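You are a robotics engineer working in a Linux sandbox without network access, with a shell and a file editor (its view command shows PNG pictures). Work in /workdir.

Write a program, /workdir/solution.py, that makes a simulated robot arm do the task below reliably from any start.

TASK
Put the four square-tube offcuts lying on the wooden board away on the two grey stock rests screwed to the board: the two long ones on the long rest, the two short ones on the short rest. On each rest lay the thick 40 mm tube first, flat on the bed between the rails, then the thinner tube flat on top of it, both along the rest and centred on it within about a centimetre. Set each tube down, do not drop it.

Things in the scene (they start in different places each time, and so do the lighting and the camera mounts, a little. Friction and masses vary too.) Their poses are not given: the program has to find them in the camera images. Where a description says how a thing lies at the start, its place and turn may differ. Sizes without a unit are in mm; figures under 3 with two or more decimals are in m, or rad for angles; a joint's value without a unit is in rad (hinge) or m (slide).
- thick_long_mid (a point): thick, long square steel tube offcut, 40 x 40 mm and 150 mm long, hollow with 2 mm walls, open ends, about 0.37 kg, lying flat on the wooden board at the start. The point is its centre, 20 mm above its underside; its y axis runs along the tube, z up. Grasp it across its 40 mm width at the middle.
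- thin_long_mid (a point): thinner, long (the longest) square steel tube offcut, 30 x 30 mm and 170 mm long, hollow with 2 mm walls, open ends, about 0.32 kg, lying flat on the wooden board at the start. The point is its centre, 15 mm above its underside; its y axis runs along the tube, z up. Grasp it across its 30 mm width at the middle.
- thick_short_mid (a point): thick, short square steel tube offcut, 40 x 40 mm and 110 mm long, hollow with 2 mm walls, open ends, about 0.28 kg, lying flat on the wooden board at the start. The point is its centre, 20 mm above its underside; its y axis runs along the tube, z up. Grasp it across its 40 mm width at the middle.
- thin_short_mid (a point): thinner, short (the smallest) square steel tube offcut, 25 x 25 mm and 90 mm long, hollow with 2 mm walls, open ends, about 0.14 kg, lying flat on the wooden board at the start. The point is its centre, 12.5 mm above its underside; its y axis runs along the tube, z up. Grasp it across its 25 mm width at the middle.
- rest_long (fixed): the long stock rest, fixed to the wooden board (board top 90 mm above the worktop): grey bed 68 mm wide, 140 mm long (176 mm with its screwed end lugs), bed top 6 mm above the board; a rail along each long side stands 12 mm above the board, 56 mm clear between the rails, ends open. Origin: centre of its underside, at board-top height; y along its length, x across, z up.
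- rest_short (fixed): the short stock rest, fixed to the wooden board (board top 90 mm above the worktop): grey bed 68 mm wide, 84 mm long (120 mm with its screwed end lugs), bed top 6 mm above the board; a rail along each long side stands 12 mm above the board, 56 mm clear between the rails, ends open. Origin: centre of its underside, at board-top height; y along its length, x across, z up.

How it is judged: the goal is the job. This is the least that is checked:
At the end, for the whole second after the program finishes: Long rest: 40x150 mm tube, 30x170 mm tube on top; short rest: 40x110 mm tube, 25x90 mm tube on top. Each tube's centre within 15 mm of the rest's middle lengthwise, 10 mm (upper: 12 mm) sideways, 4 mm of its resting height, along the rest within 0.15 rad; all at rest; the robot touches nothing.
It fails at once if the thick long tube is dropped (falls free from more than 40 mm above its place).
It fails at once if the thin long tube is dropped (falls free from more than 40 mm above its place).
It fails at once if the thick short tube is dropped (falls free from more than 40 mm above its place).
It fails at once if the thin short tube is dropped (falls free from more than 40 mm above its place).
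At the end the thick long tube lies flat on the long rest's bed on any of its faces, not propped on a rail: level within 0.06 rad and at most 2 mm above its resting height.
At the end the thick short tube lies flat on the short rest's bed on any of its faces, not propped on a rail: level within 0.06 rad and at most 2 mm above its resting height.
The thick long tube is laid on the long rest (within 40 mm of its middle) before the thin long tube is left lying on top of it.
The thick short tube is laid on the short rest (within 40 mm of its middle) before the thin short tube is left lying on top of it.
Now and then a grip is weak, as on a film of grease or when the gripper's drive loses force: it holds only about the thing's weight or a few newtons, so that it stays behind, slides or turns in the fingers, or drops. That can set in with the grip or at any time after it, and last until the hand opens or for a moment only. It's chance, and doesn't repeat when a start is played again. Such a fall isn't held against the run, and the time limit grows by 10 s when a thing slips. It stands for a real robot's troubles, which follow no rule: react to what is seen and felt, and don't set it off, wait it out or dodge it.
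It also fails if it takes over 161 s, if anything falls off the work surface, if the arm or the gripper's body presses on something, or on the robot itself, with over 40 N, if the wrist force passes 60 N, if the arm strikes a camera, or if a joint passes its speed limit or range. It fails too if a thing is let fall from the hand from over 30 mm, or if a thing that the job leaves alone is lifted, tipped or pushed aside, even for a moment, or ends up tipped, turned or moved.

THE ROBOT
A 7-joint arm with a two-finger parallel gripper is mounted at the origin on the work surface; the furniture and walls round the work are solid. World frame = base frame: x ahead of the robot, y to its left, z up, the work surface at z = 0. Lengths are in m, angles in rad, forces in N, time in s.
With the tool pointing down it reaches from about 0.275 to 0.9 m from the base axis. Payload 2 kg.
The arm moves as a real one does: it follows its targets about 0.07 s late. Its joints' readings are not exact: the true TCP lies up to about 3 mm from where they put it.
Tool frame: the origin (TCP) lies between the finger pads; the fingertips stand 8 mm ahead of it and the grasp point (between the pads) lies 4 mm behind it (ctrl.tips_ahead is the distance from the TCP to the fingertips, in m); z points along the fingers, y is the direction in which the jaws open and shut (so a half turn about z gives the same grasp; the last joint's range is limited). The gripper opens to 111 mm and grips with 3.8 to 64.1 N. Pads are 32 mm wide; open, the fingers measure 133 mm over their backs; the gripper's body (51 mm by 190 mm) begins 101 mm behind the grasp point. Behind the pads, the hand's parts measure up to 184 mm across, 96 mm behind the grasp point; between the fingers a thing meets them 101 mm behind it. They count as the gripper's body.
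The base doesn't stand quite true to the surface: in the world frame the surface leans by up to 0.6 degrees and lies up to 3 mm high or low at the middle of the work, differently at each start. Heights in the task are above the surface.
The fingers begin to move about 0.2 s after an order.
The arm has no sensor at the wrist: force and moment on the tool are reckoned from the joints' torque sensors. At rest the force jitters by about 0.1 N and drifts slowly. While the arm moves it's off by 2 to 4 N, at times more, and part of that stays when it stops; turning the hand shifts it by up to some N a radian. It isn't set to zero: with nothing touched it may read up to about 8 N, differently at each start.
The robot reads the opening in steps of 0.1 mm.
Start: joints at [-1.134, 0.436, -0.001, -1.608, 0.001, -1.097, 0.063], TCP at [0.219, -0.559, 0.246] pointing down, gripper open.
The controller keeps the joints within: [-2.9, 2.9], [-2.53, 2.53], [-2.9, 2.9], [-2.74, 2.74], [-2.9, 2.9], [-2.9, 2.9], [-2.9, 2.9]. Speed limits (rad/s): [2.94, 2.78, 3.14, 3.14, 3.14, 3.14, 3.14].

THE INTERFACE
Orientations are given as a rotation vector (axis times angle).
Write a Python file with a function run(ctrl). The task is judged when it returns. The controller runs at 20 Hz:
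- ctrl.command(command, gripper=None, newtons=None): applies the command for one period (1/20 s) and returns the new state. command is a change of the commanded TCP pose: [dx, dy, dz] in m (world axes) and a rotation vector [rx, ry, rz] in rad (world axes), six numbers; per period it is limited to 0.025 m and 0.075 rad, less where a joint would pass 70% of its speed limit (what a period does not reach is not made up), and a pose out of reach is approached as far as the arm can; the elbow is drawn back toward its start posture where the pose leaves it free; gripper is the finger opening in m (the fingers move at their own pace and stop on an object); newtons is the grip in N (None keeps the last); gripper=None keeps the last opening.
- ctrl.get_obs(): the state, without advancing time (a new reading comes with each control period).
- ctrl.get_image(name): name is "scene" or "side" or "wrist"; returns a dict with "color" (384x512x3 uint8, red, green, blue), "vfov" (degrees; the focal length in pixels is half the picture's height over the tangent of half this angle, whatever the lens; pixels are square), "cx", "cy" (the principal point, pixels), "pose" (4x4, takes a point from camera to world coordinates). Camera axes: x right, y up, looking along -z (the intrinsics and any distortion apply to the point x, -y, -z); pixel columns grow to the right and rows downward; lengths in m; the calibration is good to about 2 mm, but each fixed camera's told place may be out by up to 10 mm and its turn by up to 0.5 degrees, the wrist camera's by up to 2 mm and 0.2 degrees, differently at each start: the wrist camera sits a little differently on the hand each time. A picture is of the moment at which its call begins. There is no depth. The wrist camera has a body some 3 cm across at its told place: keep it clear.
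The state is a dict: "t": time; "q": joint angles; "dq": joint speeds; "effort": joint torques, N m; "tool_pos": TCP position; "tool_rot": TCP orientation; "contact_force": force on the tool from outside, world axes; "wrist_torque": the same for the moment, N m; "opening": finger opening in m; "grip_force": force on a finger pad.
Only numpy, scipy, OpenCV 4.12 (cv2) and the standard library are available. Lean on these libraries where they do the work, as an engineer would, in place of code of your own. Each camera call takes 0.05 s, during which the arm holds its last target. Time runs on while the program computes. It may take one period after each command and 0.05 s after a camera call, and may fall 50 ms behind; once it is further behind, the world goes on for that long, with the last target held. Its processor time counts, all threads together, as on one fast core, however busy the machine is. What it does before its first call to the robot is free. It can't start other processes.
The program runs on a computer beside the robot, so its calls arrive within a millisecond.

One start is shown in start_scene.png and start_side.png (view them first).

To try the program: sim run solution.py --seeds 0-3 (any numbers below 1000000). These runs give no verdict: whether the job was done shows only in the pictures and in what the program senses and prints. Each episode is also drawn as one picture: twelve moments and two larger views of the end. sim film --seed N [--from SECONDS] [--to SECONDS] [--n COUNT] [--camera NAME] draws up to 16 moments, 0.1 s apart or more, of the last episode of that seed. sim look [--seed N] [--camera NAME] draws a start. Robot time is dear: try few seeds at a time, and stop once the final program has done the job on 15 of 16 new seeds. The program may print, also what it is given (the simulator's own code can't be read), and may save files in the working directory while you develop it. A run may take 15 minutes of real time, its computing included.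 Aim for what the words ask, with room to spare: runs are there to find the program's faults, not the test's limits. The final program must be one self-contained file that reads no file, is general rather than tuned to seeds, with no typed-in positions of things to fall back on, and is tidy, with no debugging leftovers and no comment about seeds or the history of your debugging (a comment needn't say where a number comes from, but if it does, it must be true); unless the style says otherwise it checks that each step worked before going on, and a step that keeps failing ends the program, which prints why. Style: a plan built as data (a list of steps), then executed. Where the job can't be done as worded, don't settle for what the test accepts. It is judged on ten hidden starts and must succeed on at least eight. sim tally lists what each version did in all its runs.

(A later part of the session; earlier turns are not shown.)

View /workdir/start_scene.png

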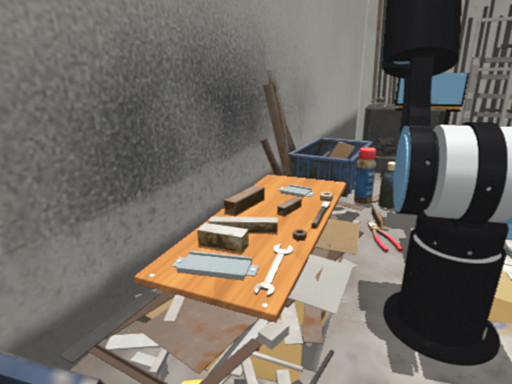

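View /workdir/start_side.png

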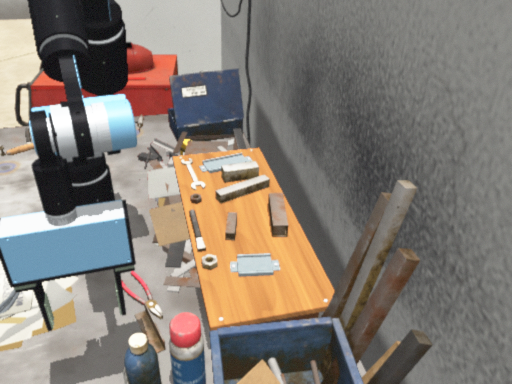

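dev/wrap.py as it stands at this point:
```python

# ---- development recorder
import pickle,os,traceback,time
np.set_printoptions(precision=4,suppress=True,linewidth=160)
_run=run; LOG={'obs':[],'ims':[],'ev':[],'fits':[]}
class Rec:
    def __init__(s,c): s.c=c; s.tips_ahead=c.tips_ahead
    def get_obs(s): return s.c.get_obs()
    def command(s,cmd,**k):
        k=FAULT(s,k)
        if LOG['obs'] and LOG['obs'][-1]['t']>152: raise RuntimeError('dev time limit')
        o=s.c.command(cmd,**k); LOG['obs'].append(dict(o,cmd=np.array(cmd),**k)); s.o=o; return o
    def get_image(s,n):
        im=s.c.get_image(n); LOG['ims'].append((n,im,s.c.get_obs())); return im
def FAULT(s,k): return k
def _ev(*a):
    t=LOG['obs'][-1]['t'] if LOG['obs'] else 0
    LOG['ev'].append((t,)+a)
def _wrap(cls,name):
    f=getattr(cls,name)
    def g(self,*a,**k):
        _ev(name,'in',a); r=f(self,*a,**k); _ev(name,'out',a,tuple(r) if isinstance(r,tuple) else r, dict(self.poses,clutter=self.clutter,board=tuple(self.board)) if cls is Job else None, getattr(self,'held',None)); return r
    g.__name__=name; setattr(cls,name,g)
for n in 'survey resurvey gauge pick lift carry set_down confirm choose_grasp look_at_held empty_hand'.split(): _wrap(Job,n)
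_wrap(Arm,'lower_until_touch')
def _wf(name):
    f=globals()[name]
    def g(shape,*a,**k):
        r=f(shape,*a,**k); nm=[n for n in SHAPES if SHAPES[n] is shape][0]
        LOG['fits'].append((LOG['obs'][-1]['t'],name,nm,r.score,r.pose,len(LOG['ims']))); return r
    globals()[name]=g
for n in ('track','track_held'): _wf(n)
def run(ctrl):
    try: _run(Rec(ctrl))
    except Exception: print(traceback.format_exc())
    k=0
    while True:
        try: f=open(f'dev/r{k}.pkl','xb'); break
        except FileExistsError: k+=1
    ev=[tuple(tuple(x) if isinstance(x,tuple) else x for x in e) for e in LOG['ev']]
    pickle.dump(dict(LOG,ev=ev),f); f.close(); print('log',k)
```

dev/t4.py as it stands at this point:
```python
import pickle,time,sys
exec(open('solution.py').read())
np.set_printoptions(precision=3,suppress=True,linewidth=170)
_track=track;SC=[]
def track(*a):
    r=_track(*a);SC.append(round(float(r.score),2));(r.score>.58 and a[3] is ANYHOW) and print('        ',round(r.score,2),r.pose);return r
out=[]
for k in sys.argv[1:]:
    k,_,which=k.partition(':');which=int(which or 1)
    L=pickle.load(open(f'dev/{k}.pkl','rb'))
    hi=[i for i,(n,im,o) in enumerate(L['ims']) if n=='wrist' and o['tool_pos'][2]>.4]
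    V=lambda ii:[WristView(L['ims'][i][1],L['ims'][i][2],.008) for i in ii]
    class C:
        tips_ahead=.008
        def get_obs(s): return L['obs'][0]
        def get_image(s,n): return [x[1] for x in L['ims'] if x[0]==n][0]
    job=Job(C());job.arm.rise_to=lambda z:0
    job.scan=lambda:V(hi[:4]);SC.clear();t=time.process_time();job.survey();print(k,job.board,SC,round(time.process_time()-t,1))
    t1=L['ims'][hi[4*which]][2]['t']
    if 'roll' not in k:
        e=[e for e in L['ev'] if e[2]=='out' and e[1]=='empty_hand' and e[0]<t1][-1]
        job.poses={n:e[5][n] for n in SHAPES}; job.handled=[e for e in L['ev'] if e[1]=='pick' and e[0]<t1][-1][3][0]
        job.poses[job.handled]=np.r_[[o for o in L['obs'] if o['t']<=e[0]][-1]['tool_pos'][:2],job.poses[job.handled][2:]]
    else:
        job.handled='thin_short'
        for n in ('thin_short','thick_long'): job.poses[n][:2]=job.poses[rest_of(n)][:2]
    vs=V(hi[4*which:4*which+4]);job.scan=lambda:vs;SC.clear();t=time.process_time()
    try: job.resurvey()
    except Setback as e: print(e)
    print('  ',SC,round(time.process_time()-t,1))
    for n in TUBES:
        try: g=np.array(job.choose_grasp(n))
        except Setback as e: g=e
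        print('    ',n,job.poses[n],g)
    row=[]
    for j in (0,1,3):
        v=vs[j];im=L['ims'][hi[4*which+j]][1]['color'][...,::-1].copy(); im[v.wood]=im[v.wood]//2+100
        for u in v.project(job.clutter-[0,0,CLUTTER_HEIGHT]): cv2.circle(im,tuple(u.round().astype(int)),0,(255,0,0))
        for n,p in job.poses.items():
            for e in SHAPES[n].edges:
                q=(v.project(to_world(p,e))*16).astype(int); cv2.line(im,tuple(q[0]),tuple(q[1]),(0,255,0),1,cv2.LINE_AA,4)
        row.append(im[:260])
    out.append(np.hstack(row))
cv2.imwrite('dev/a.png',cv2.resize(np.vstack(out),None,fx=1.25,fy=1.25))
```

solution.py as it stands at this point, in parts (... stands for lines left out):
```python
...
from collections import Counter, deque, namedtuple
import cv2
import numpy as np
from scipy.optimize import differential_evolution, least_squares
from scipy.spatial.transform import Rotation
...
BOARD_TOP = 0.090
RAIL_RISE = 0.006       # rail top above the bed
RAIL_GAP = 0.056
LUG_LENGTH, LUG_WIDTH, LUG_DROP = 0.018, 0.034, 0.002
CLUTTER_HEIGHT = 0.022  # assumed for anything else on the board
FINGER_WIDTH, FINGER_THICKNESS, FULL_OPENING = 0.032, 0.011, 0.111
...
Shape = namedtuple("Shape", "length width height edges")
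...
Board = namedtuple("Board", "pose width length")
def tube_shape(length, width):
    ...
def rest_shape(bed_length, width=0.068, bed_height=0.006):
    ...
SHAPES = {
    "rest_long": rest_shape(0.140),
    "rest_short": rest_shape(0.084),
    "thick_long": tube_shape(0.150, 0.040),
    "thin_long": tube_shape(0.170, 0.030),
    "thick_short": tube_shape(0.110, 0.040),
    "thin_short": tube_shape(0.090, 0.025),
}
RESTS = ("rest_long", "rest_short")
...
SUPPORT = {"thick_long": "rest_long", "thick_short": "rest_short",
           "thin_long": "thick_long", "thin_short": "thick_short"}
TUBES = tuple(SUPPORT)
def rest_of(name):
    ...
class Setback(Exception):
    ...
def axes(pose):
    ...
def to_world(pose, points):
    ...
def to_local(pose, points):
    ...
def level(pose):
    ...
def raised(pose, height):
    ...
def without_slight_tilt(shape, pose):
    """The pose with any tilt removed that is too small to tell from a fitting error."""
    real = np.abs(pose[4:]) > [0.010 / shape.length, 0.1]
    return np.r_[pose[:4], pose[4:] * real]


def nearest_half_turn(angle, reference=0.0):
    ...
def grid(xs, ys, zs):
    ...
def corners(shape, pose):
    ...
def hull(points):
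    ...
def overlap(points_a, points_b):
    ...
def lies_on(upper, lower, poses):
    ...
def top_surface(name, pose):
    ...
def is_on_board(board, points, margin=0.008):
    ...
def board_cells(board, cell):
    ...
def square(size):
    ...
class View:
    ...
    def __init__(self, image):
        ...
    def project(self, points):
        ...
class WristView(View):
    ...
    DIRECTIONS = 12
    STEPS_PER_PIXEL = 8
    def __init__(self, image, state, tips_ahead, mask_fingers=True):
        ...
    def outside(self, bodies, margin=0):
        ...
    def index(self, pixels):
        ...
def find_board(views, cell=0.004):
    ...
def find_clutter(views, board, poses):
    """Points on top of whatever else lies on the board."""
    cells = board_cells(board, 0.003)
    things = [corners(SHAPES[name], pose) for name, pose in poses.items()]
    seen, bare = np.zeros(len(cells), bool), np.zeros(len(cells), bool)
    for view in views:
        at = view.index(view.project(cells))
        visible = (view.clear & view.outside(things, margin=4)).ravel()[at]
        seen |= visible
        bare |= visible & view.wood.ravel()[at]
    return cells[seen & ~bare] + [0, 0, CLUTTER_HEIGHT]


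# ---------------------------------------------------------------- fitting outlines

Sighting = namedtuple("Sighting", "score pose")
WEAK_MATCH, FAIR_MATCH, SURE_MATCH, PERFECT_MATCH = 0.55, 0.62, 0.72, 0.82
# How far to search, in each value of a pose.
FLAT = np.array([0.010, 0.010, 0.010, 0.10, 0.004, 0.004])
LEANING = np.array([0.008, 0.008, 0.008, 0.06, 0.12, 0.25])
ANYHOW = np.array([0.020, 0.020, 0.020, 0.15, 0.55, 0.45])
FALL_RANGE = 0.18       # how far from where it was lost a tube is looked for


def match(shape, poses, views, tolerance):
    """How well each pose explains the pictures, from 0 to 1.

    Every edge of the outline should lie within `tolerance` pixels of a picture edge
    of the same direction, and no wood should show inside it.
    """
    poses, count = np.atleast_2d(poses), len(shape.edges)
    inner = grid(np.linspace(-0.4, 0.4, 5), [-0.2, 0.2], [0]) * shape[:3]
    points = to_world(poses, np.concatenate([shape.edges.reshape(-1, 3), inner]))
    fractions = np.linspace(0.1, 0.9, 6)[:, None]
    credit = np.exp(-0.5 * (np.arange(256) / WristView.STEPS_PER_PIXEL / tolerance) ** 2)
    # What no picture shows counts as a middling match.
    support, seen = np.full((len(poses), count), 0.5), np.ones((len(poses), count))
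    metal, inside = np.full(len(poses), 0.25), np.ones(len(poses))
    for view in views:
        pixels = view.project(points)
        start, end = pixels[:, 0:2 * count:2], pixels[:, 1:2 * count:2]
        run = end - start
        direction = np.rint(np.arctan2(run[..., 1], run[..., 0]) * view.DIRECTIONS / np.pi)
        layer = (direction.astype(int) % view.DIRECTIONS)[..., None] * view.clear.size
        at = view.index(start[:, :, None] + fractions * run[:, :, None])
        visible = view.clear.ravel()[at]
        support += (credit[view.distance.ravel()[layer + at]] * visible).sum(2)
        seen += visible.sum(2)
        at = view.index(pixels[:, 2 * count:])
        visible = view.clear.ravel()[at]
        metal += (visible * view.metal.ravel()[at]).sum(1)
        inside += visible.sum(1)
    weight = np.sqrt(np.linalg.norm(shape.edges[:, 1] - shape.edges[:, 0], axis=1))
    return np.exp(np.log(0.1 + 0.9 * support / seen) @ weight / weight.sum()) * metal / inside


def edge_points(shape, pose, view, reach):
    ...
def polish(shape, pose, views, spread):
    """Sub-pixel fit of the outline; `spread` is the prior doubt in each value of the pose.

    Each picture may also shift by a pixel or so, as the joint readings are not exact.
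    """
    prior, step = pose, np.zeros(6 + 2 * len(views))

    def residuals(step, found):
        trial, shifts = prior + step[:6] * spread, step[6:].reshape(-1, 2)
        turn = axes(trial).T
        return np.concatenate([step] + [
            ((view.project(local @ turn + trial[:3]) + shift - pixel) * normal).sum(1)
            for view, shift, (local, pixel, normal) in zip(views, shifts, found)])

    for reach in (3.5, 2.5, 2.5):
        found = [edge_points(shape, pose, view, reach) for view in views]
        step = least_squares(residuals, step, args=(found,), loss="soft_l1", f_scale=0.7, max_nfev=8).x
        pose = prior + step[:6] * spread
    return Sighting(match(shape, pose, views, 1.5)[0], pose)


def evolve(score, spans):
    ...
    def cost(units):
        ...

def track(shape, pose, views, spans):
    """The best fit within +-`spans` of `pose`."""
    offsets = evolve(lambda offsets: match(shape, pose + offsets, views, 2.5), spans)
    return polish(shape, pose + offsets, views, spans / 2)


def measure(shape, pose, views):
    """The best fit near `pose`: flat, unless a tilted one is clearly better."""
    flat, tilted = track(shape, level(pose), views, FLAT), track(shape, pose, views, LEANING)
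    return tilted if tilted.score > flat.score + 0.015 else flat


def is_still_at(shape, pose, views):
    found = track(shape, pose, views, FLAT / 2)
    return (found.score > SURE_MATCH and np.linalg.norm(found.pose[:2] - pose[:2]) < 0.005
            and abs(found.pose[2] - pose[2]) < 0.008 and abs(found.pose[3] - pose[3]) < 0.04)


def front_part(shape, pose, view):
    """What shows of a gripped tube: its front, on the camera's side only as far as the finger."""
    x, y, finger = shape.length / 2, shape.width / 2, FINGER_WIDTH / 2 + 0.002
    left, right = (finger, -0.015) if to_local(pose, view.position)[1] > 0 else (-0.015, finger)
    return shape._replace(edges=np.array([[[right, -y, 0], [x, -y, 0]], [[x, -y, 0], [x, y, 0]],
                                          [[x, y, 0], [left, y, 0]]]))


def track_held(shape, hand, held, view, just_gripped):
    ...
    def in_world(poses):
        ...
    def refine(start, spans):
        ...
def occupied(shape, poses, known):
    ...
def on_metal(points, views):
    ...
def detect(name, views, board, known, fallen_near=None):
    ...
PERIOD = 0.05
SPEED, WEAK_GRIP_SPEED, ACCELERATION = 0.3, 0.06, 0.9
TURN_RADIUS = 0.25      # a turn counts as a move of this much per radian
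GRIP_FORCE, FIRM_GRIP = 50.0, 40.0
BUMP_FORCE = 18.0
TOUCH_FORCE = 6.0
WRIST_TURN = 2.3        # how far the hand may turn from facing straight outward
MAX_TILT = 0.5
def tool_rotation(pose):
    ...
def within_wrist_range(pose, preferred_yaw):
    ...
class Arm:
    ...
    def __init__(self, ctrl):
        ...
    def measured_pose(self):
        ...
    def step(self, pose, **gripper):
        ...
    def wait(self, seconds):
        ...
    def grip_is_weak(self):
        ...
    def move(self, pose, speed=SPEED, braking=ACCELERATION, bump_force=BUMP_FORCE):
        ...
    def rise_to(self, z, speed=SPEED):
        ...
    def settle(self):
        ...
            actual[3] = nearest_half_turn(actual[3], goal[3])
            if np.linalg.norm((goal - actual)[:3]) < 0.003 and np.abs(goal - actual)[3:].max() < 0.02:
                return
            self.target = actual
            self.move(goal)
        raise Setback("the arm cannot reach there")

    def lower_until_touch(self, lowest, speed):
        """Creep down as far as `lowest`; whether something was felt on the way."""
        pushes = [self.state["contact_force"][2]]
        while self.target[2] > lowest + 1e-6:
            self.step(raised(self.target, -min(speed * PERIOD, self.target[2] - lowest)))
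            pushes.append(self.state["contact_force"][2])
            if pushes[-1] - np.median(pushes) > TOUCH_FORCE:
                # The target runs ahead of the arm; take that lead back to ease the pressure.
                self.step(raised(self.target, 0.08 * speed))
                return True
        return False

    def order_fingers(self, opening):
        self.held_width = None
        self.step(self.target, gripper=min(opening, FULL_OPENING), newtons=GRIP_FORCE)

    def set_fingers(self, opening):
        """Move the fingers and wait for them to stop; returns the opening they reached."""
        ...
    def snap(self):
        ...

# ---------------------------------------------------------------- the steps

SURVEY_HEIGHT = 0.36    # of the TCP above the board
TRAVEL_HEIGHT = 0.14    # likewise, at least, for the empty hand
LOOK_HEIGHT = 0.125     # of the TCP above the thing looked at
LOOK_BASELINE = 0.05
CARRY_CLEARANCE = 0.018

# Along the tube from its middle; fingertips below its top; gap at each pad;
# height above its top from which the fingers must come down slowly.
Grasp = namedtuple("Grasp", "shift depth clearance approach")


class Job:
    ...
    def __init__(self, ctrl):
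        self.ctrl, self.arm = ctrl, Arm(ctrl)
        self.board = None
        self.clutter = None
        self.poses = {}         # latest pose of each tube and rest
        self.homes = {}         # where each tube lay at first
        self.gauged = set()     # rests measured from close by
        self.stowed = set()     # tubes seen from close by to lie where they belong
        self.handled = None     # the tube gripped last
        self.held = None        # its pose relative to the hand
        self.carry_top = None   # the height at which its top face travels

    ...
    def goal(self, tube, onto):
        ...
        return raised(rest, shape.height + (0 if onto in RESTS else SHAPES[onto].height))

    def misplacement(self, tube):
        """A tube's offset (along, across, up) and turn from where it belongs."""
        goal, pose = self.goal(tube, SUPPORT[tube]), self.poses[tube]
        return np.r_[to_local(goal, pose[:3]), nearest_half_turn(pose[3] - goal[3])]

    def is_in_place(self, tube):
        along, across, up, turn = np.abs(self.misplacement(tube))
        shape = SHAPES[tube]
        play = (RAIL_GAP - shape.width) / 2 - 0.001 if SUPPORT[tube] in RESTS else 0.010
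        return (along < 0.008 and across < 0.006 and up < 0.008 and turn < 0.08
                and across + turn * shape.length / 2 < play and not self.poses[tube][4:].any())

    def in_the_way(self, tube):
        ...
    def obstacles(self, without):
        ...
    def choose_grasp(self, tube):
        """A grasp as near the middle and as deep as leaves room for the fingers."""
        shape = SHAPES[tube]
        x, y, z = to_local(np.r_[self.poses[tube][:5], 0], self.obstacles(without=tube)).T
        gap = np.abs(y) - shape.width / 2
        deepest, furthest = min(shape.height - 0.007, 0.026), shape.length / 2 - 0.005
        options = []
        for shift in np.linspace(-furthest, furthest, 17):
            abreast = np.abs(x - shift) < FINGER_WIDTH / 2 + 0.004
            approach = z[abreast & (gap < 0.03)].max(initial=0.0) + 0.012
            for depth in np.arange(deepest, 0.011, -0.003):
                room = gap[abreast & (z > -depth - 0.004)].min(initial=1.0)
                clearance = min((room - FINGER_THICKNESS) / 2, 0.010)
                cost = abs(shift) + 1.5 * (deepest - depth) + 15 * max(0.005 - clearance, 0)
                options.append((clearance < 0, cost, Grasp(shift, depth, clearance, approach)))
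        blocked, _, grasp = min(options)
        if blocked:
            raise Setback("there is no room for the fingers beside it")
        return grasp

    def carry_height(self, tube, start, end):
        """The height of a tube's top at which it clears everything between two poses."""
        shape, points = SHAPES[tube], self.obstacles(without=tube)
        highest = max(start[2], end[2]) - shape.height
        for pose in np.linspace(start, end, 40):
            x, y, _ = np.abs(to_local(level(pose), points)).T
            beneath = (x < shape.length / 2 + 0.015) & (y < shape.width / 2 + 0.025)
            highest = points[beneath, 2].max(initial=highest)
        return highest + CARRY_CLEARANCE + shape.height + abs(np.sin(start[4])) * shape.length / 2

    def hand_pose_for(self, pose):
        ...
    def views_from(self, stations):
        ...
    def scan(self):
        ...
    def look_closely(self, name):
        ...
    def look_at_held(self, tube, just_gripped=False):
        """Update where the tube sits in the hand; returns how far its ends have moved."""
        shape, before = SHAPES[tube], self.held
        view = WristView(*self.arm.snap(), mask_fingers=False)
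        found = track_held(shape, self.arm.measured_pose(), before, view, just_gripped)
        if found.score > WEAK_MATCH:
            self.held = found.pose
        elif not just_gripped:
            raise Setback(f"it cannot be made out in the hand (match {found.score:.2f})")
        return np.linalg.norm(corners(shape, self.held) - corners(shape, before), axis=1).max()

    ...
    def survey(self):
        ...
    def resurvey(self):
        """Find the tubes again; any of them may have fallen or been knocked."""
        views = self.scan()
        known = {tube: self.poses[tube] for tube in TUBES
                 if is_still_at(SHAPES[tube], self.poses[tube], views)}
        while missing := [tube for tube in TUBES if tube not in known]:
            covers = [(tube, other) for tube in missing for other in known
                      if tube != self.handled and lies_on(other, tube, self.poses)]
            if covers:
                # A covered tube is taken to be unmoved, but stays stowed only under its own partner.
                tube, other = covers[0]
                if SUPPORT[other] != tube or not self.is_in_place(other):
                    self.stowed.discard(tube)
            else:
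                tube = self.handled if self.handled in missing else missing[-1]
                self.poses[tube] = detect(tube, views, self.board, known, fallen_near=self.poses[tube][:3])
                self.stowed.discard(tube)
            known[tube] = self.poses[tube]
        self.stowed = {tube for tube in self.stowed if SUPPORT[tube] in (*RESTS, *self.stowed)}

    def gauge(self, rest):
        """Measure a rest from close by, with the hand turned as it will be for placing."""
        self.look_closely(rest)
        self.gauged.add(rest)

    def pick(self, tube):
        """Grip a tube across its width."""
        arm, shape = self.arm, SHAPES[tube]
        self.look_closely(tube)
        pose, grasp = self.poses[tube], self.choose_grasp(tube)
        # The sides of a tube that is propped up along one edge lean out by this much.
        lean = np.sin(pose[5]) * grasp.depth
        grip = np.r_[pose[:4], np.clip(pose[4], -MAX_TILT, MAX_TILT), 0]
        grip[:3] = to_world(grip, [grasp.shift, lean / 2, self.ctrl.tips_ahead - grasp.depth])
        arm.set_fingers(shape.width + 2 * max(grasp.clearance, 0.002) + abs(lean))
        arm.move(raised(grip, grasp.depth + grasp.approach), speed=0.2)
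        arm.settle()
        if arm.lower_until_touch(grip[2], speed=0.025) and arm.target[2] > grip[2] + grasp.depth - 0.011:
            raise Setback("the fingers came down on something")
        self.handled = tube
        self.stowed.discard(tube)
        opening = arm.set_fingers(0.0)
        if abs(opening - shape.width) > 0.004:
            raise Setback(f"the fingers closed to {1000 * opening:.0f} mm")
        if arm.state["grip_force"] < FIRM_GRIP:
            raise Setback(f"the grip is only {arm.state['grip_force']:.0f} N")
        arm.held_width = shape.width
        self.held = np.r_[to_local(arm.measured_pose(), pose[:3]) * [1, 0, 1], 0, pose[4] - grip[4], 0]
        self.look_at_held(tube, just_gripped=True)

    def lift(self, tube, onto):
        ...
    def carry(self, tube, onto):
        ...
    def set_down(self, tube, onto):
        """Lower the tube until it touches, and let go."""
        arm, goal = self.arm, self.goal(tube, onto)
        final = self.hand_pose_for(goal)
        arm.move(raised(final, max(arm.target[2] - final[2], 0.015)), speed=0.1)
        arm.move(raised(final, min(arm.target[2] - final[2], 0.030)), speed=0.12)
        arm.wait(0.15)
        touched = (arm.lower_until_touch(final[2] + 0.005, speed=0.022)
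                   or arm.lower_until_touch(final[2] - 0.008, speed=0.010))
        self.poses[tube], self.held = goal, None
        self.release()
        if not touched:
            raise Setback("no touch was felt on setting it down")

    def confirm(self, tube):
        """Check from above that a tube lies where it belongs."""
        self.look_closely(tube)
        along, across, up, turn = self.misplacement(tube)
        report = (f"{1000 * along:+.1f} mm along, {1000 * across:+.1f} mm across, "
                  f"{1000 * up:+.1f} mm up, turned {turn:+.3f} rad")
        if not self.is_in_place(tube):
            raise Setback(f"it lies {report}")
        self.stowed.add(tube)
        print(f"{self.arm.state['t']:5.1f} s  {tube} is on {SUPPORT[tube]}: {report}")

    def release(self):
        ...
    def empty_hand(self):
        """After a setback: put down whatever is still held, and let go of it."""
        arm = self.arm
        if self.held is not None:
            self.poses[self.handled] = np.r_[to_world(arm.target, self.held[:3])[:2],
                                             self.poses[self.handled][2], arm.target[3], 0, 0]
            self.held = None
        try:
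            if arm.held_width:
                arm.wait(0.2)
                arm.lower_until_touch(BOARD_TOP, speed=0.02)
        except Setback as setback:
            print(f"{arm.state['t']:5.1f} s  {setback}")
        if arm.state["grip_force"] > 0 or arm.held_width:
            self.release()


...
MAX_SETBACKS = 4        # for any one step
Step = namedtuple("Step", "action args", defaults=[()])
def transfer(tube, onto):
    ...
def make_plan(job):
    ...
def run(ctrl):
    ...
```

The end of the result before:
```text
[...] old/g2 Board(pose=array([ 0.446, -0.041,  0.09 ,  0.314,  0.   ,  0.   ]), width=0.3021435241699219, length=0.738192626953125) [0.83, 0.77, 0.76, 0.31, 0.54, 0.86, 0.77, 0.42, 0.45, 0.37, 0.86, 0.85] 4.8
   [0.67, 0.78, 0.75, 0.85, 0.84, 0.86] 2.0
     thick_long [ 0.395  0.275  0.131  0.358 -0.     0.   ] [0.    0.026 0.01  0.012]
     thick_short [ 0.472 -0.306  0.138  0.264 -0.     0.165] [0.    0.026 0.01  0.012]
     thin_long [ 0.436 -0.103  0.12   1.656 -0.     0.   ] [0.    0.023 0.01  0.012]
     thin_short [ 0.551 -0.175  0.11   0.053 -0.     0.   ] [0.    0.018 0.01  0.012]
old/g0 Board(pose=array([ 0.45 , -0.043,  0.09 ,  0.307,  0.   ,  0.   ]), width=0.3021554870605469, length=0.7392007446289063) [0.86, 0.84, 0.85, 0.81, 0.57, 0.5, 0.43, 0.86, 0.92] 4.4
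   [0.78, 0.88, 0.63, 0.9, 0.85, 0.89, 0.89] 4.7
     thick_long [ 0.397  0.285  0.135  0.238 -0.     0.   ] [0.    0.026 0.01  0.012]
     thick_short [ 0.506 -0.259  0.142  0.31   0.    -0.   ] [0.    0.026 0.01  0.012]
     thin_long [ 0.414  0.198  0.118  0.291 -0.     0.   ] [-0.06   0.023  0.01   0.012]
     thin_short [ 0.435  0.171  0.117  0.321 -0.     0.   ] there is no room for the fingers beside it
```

```bash
cd /workdir; python3 - <<'E'
s=open('solution.py').read()
def rep(a,b):
    global s
    assert s.count(a)==1,a
    s=s.replace(a,b)
def between(a,b,new):
    global s
    i=s.index(a);j=s.index(b,i);s=s[:i]+new+s[j:]
rep("[0.010 / shape.length, 0.1]","[0.010 / shape.length, 0.004 / shape.width]")
between("def measure(","def is_still_at",'''def measure(shape, pose, views):
    """The best fit near `pose`: flat, unless it is plainly tilted."""
    flat, tilted = track(shape, level(pose), views, FLAT), track(shape, pose, views, LEANING)
    plainly = without_slight_tilt(shape, tilted.pose)[4:].any() and tilted.score > flat.score + 0.02
    return tilted if plainly else Sighting(flat.score, level(flat.pose))


''')
rep("def match(shape, poses, views, tolerance):","def match(shape, poses, views, tolerance, shifts=None):")
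rep('''    for view in views:
        pixels = view.project(points)
''','''    for view, shift in zip(views, np.zeros(len(views)) if shifts is None else shifts):
        pixels = view.project(points) + shift
''')
rep("match(shape, pose, views, 1.5)[0], pose)","match(shape, pose, views, 1.5, step[6:].reshape(-1, 2))[0], pose)")
between("def is_still_at","def front_part",'''def is_still_at(shape, pose, views):
    found = track(shape, pose, views, FLAT * [0.7, 0.7, 0.7, 0.5, 8, 8])
    return (found.score > SURE_MATCH and np.linalg.norm(found.pose[:2] - pose[:2]) < 0.005
            and abs(found.pose[2] - pose[2]) < 0.007 and abs(found.pose[3] - pose[3]) < 0.04)


''')
rep("0.55, 0.62, 0.72, 0.82","0.55, 0.65, 0.75, 0.85")
between("    def lower_until_touch","    def order_fingers",'''    def creep(self, pose, speed):
        """Go slowly down to `pose`, but stop on a touch; returns whether there was one."""
        count = int(np.linalg.norm((pose - self.target)[:3]) / (speed * PERIOD)) + 1
        path, pushes = np.linspace(self.target, pose, count + 1), [self.state["contact_force"][2]]
        for k in range(1, len(path)):
            self.step(path[k])
            pushes.append(self.state["contact_force"][2])
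            if pushes[-1] - np.median(pushes) > TOUCH_FORCE:
                # The target runs ahead of the arm; take that lead back to ease the pressure.
                self.step(path[max(k - 2, 0)])
                return True
        return False

''')
rep("to_local(np.r_[self.poses[tube][:5], 0], self.obstacles(without=tube))","to_local(self.poses[tube], self.obstacles(without=tube))")
between("        # The sides of a tube that is propped","        self.handled = tube",'''        grip = np.r_[pose[:4], np.clip(pose[4:], -MAX_TILT, MAX_TILT)]
        grip[:3] = to_world(pose, [grasp.shift, 0, self.ctrl.tips_ahead - grasp.depth])
        arm.set_fingers(shape.width + 2 * max(grasp.clearance, 0.002))
        arm.move(np.r_[to_world(grip, [0, 0, grasp.depth + grasp.approach]), grip[3:]], speed=0.2)
        arm.settle()
        if arm.creep(grip, speed=0.025) and arm.target[2] > grip[2] + grasp.depth - SHALLOWEST_GRIP:
            raise Setback("the fingers came down on something")
''')
rep("np.arange(deepest, 0.011, -0.003)","np.arange(deepest, SHALLOWEST_GRIP, -0.003)")
rep("min(shape.height - 0.007, 0.026)","min(shape.height - 0.007, DEEPEST_GRIP)")
rep("CARRY_CLEARANCE = 0.018\n","SHALLOWEST_GRIP, DEEPEST_GRIP = 0.011, 0.024    # of the fingertips below a tube's top\n")
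rep("if abs(opening - shape.width) > 0.004","if abs(opening - shape.width) > 0.003")
rep('''        """The height of a tube's top at which it clears everything between two poses."""
''','''        """The height for the held tube's top that clears everything between two poses,
        even if the tube slides right down to the fingertips."""
''')
rep("        return highest + CARRY_CLEARANCE + shape.height + abs(np.sin(start[4])) * shape.length / 2\n",
"""        slide, droop = self.held[2] + self.ctrl.tips_ahead, abs(np.sin(start[4])) * shape.length / 2
        return highest + shape.height + slide + droop + 0.003
""")
between("        touched = (arm.lower","        self.poses[tube], self.held = goal",'''        touched = (arm.creep(raised(final, 0.005), speed=0.02)
                   or arm.creep(raised(final, -0.008), speed=0.01))
''')
rep("arm.lower_until_touch(BOARD_TOP, speed=0.02)","arm.creep(raised(arm.target, BOARD_TOP - arm.target[2]), speed=0.018)")
rep('''        if found.score > WEAK_MATCH:
            self.held = found.pose
        elif not just_gripped:
''','''        if found.score > WEAK_MATCH:
            self.held = found.pose
        elif found.score < NO_MATCH and not just_gripped:
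''')
rep("WEAK_MATCH, FAIR_MATCH, SURE_MATCH, PERFECT_MATCH = 0.55,","NO_MATCH, WEAK_MATCH, FAIR_MATCH, SURE_MATCH, PERFECT_MATCH = 0.4, 0.55,")
between('''        known = {tube: self.poses[tube] for tube in TUBES''','''    def gauge''','''        known = {tube: self.poses[tube] for tube in TUBES
                 if tube != self.handled and is_still_at(SHAPES[tube], self.poses[tube], views)}
        near_place = []
        while missing := [tube for tube in TUBES if tube not in known]:
            covers = [(tube, other) for tube in missing for other in known
                      if tube != self.handled and lies_on(other, tube, self.poses)]
            if covers:
                # A covered tube is taken to be unmoved, but stays stowed only under its own partner.
                tube, other = covers[0]
                if SUPPORT[other] != tube or not self.is_near_place(other):
                    self.stowed.discard(tube)
            else:
                tube = self.handled if self.handled in missing else missing[-1]
                self.poses[tube] = detect(tube, views, self.board, known, fallen_near=self.poses[tube][:3])
                self.stowed.discard(tube)
                if self.is_near_place(tube):
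                    near_place.append(tube)
            known[tube] = self.poses[tube]
        self.stowed = {tube for tube in self.stowed if SUPPORT[tube] in (*RESTS, *self.stowed)}
        # From high up it cannot be told whether these need to be laid again.
        for tube in near_place:
            self.look_closely(tube)

''')
rep('''    def is_in_place''','''    def is_near_place(self, tube):
        return np.all(np.abs(self.misplacement(tube)) < [0.012, 0.010, 0.012, 0.12])

    def is_in_place''')
rep('''        self.stowed.add(tube)
''','''        self.stowed.add(tube)
        self.handled = None
''')
rep("self.handled = None     # the tube gripped last","self.handled = None     # the tube gripped last, until it is stowed")
open('solution.py','w').write(s)
s=open('dev/wrap.py').read().replace("_wrap(Arm,'lower_until_touch')","_wrap(Arm,'creep')")
open('dev/wrap.py','w').write(s)
s=open('dev/t4.py').read().replace("job.scan=lambda:vs;","job.scan=lambda:vs;job.look_closely=lambda n:print('   look',n);")
open('dev/t4.py','w').write(s)
E
OMP_NUM_THREADS=1 python3 dev/t4.py old/roll0 old/roll1 old/roll2 old/f120 old/f117:3 old/g3 old/g3:2 old/g2 old/g2:2 old/g0:2 old/g1 old/g1:2| grep -v "^        " | cut -c1-220 | sed 's/Board(.*) //'
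```

```text
old/roll0 [0.9, 0.91, 0.95, 0.94, 0.91, 0.94] 4.1
   [0.12, 0.89, 0.94, 0.88, 0.84, 0.85, 0.63, 0.83, 0.56, 0.63, 0.83, 0.85] 2.1
     thick_long [ 0.476  0.089  0.128  0.499 -0.     0.   ] [0.    0.024 0.007 0.012]
     thick_short [0.36  0.232 0.133 0.464 0.    0.   ] [0.    0.024 0.01  0.012]
     thin_long [ 0.555 -0.29   0.121  1.08   0.    -0.   ] [0.    0.023 0.01  0.012]
     thin_short [ 0.439 -0.12   0.109  0.412  0.     0.   ] [0.    0.018 0.005 0.012]
old/roll1 [0.88, 0.88, 0.91, 0.91, 0.91, 0.86] 2.7
   [0.31, 0.86, 0.91, 0.91, 0.92, 0.89] 2.0
     thick_long [ 0.56  -0.237  0.129  0.381 -0.     0.   ] [-0.035  0.018  0.005  0.016]
     thick_short [ 0.562 -0.159  0.133  1.071 -0.    -0.   ] [0.    0.024 0.01  0.012]
     thin_long [ 0.416 -0.091  0.122  0.063  0.     0.   ] [0.    0.023 0.01  0.012]
     thin_short [ 0.424  0.148  0.111  0.664 -0.     0.   ] [-0.02   0.018  0.001  0.012]
old/roll2 [0.86, 0.88, 0.89, 0.83, 0.47, 0.4, 0.43, 0.93, 0.91] 3.6
   [0.44, 0.94, 0.85, 0.78, 0.5, 0.8, 0.37, 0.79, 0.49, 0.51, 0.51, 0.48, 0.45, 0.44, 0.51, 0.89] 3.1
     thick_long [ 0.424  0.203  0.123  0.34  -0.     0.   ] [0.    0.024 0.006 0.012]
     thick_short [ 0.463  0.03   0.128 -0.343  0.     0.   ] [0.    0.024 0.01  0.012]
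     thin_long [ 0.436 -0.103  0.119  1.657 -0.     0.   ] [0.    0.023 0.01  0.012]
     thin_short [ 0.453 -0.234  0.108  0.236  0.    -0.   ] [0.    0.018 0.01  0.012]
old/f120 [0.9, 0.88, 0.94, 0.92, 0.93, 0.91] 3.8
   [0.9, 0.91, 0.93, 0.87] 1.2
     thick_long [ 0.538 -0.302  0.133  0.38  -0.    -0.   ] [0.    0.024 0.01  0.012]
     thick_short [0.403 0.243 0.124 0.16  0.    0.   ] [0.    0.021 0.01  0.012]
     thin_long [ 0.459 -0.015  0.117 -0.808  0.     0.   ] [0.    0.023 0.01  0.012]
     thin_short [ 0.578 -0.105  0.109  1.484  0.    -0.   ] [0.    0.018 0.01  0.012]
old/f117 [0.86, 0.86, 0.91, 0.92, 0.91, 0.91] 3.3
thin_short was not found on the board (best match 0.61)
   [0.5, 0.9, 0.9, 0.7, 0.62, 0.4, 0.52, 0.64, 0.43, 0.62, 0.43, 0.32, 0.61, 0.63, 0.43] 2.6
     thick_long [ 0.536 -0.34   0.133  0.251 -0.    -0.   ] there is no room for the fingers beside it
     thick_short [ 0.414  0.236  0.138  0.274 -0.     0.   ] [0.    0.018 0.01  0.012]
     thin_long [ 0.536 -0.34   0.164  0.252 -0.     0.   ] [0.    0.023 0.01  0.012]
     thin_short [0.414 0.236 0.114 0.169 0.    0.   ] there is no room for the fingers beside it
old/g3 [0.87, 0.88, 0.89, 0.84, 0.21, 0.35, 0.4, 0.91, 0.93] 3.5
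   look thick_short
   [0.88, 0.78, 0.93, 0.93, 0.82, 0.83, 0.64, 0.67, 0.61, 0.81, 0.62, 0.66, 0.58, 0.57, 0.69, 0.65] 2.5
     thick_long [0.375 0.264 0.137 0.297 0.    0.   ] [0.    0.024 0.01  0.012]
     thick_short [ 0.596 -0.26   0.139  0.18  -0.    -0.   ] [0.    0.024 0.01  0.012]
     thin_long [ 0.423 -0.048  0.12   2.467 -0.     0.   ] [0.    0.023 0.01  0.012]
     thin_short [ 0.515  0.058  0.116  1.011  0.    -0.   ] [0.    0.018 0.01  0.012]
old/g3 [0.87, 0.88, 0.89, 0.84, 0.21, 0.35, 0.4, 0.91, 0.93] 4.1
   look thick_short
   [0.39, 0.79, 0.89, 0.86, 0.87] 1.2
     thick_long [0.375 0.264 0.137 0.297 0.    0.   ] there is no room for the fingers beside it
     thick_short [ 0.593 -0.261  0.14   0.179 -0.    -0.244] [0.    0.024 0.01  0.012]
     thin_long [0.375 0.265 0.169 0.298 0.    0.   ] [0.    0.023 0.01  0.012]
     thin_short [ 0.572 -0.159  0.111  3.011  0.     0.   ] [0.    0.018 0.01  0.012]
old/g2 [0.86, 0.88, 0.92, 0.85, 0.41, 0.51, 0.37, 0.94, 0.91] 4.1
   [0.87, 0.86, 0.92, 0.9] 0.6
     thick_long [0.398 0.273 0.131 0.358 0.    0.   ] [0.    0.024 0.01  0.012]
     thick_short [ 0.472 -0.306  0.138  0.264 -0.     0.165] [0.    0.024 0.01  0.012]
     thin_long [ 0.436 -0.103  0.12   1.656 -0.     0.   ] [0.    0.023 0.01  0.012]
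     thin_short [ 0.551 -0.175  0.11   0.053 -0.     0.   ] [0.    0.018 0.01  0.012]
old/g2 [0.86, 0.88, 0.92, 0.85, 0.41, 0.51, 0.37, 0.94, 0.91] 3.9
   look thick_short
   [0.87, 0.9, 0.9, 0.89] 1.0
     thick_long [0.398 0.273 0.132 0.358 0.    0.   ] [0.    0.024 0.01  0.012]
     thick_short [ 0.474 -0.309  0.136  0.25   0.    -0.   ] [0.    0.024 0.01  0.012]
     thin_long [ 0.436 -0.103  0.12   1.656 -0.     0.   ] [0.    0.023 0.01  0.012]
     thin_short [ 0.551 -0.175  0.11   0.053 -0.     0.   ] [0.    0.018 0.01  0.012]
old/g0 [0.88, 0.9, 0.92, 0.92, 0.92, 0.93] 3.5
   [0.89, 0.87, 0.93, 0.88, 0.93, 0.89] 3.8
     thick_long [ 0.397  0.285  0.135  0.238 -0.     0.   ] [0.    0.024 0.01  0.012]
     thick_short [ 0.506 -0.259  0.142  0.31   0.    -0.   ] [0.    0.024 0.01  0.012]
     thin_long [ 0.414  0.198  0.118  0.291 -0.     0.   ] [-0.06   0.023  0.01   0.012]
     thin_short [ 0.435  0.171  0.117  0.321 -0.     0.   ] there is no room for the fingers beside it
old/g1 [0.89, 0.88, 0.93, 0.91, 0.93, 0.93] 2.9
   [0.86, 0.88, 0.91, 0.87] 0.7
     thick_long [ 0.538 -0.302  0.133  0.381  0.    -0.   ] [0.    0.024 0.008 0.012]
     thick_short [0.427 0.184 0.133 0.251 0.    0.   ] [0.    0.024 0.01  0.012]
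     thin_long [ 0.513 -0.242  0.113  0.258  0.    -0.   ] [-0.01   0.023  0.002  0.032]
     thin_short [ 0.578 -0.105  0.109  1.484  0.    -0.   ] [0.    0.018 0.01  0.012]
old/g1 [0.89, 0.88, 0.93, 0.91, 0.93, 0.93] 2.7
   [0.58, 0.88, 0.85, 0.91] 0.9
     thick_long [ 0.538 -0.302  0.133  0.381  0.    -0.   ] there is no room for the fingers beside it
     thick_short [0.427 0.184 0.133 0.251 0.    0.   ] [0.    0.024 0.01  0.012]
     thin_long [ 0.537 -0.302  0.163  0.384  0.    -0.   ] [0.    0.023 0.01  0.012]
     thin_short [ 0.448  0.089  0.105  3.081 -0.    -0.   ] [0.    0.018 0.01  0.012]
```

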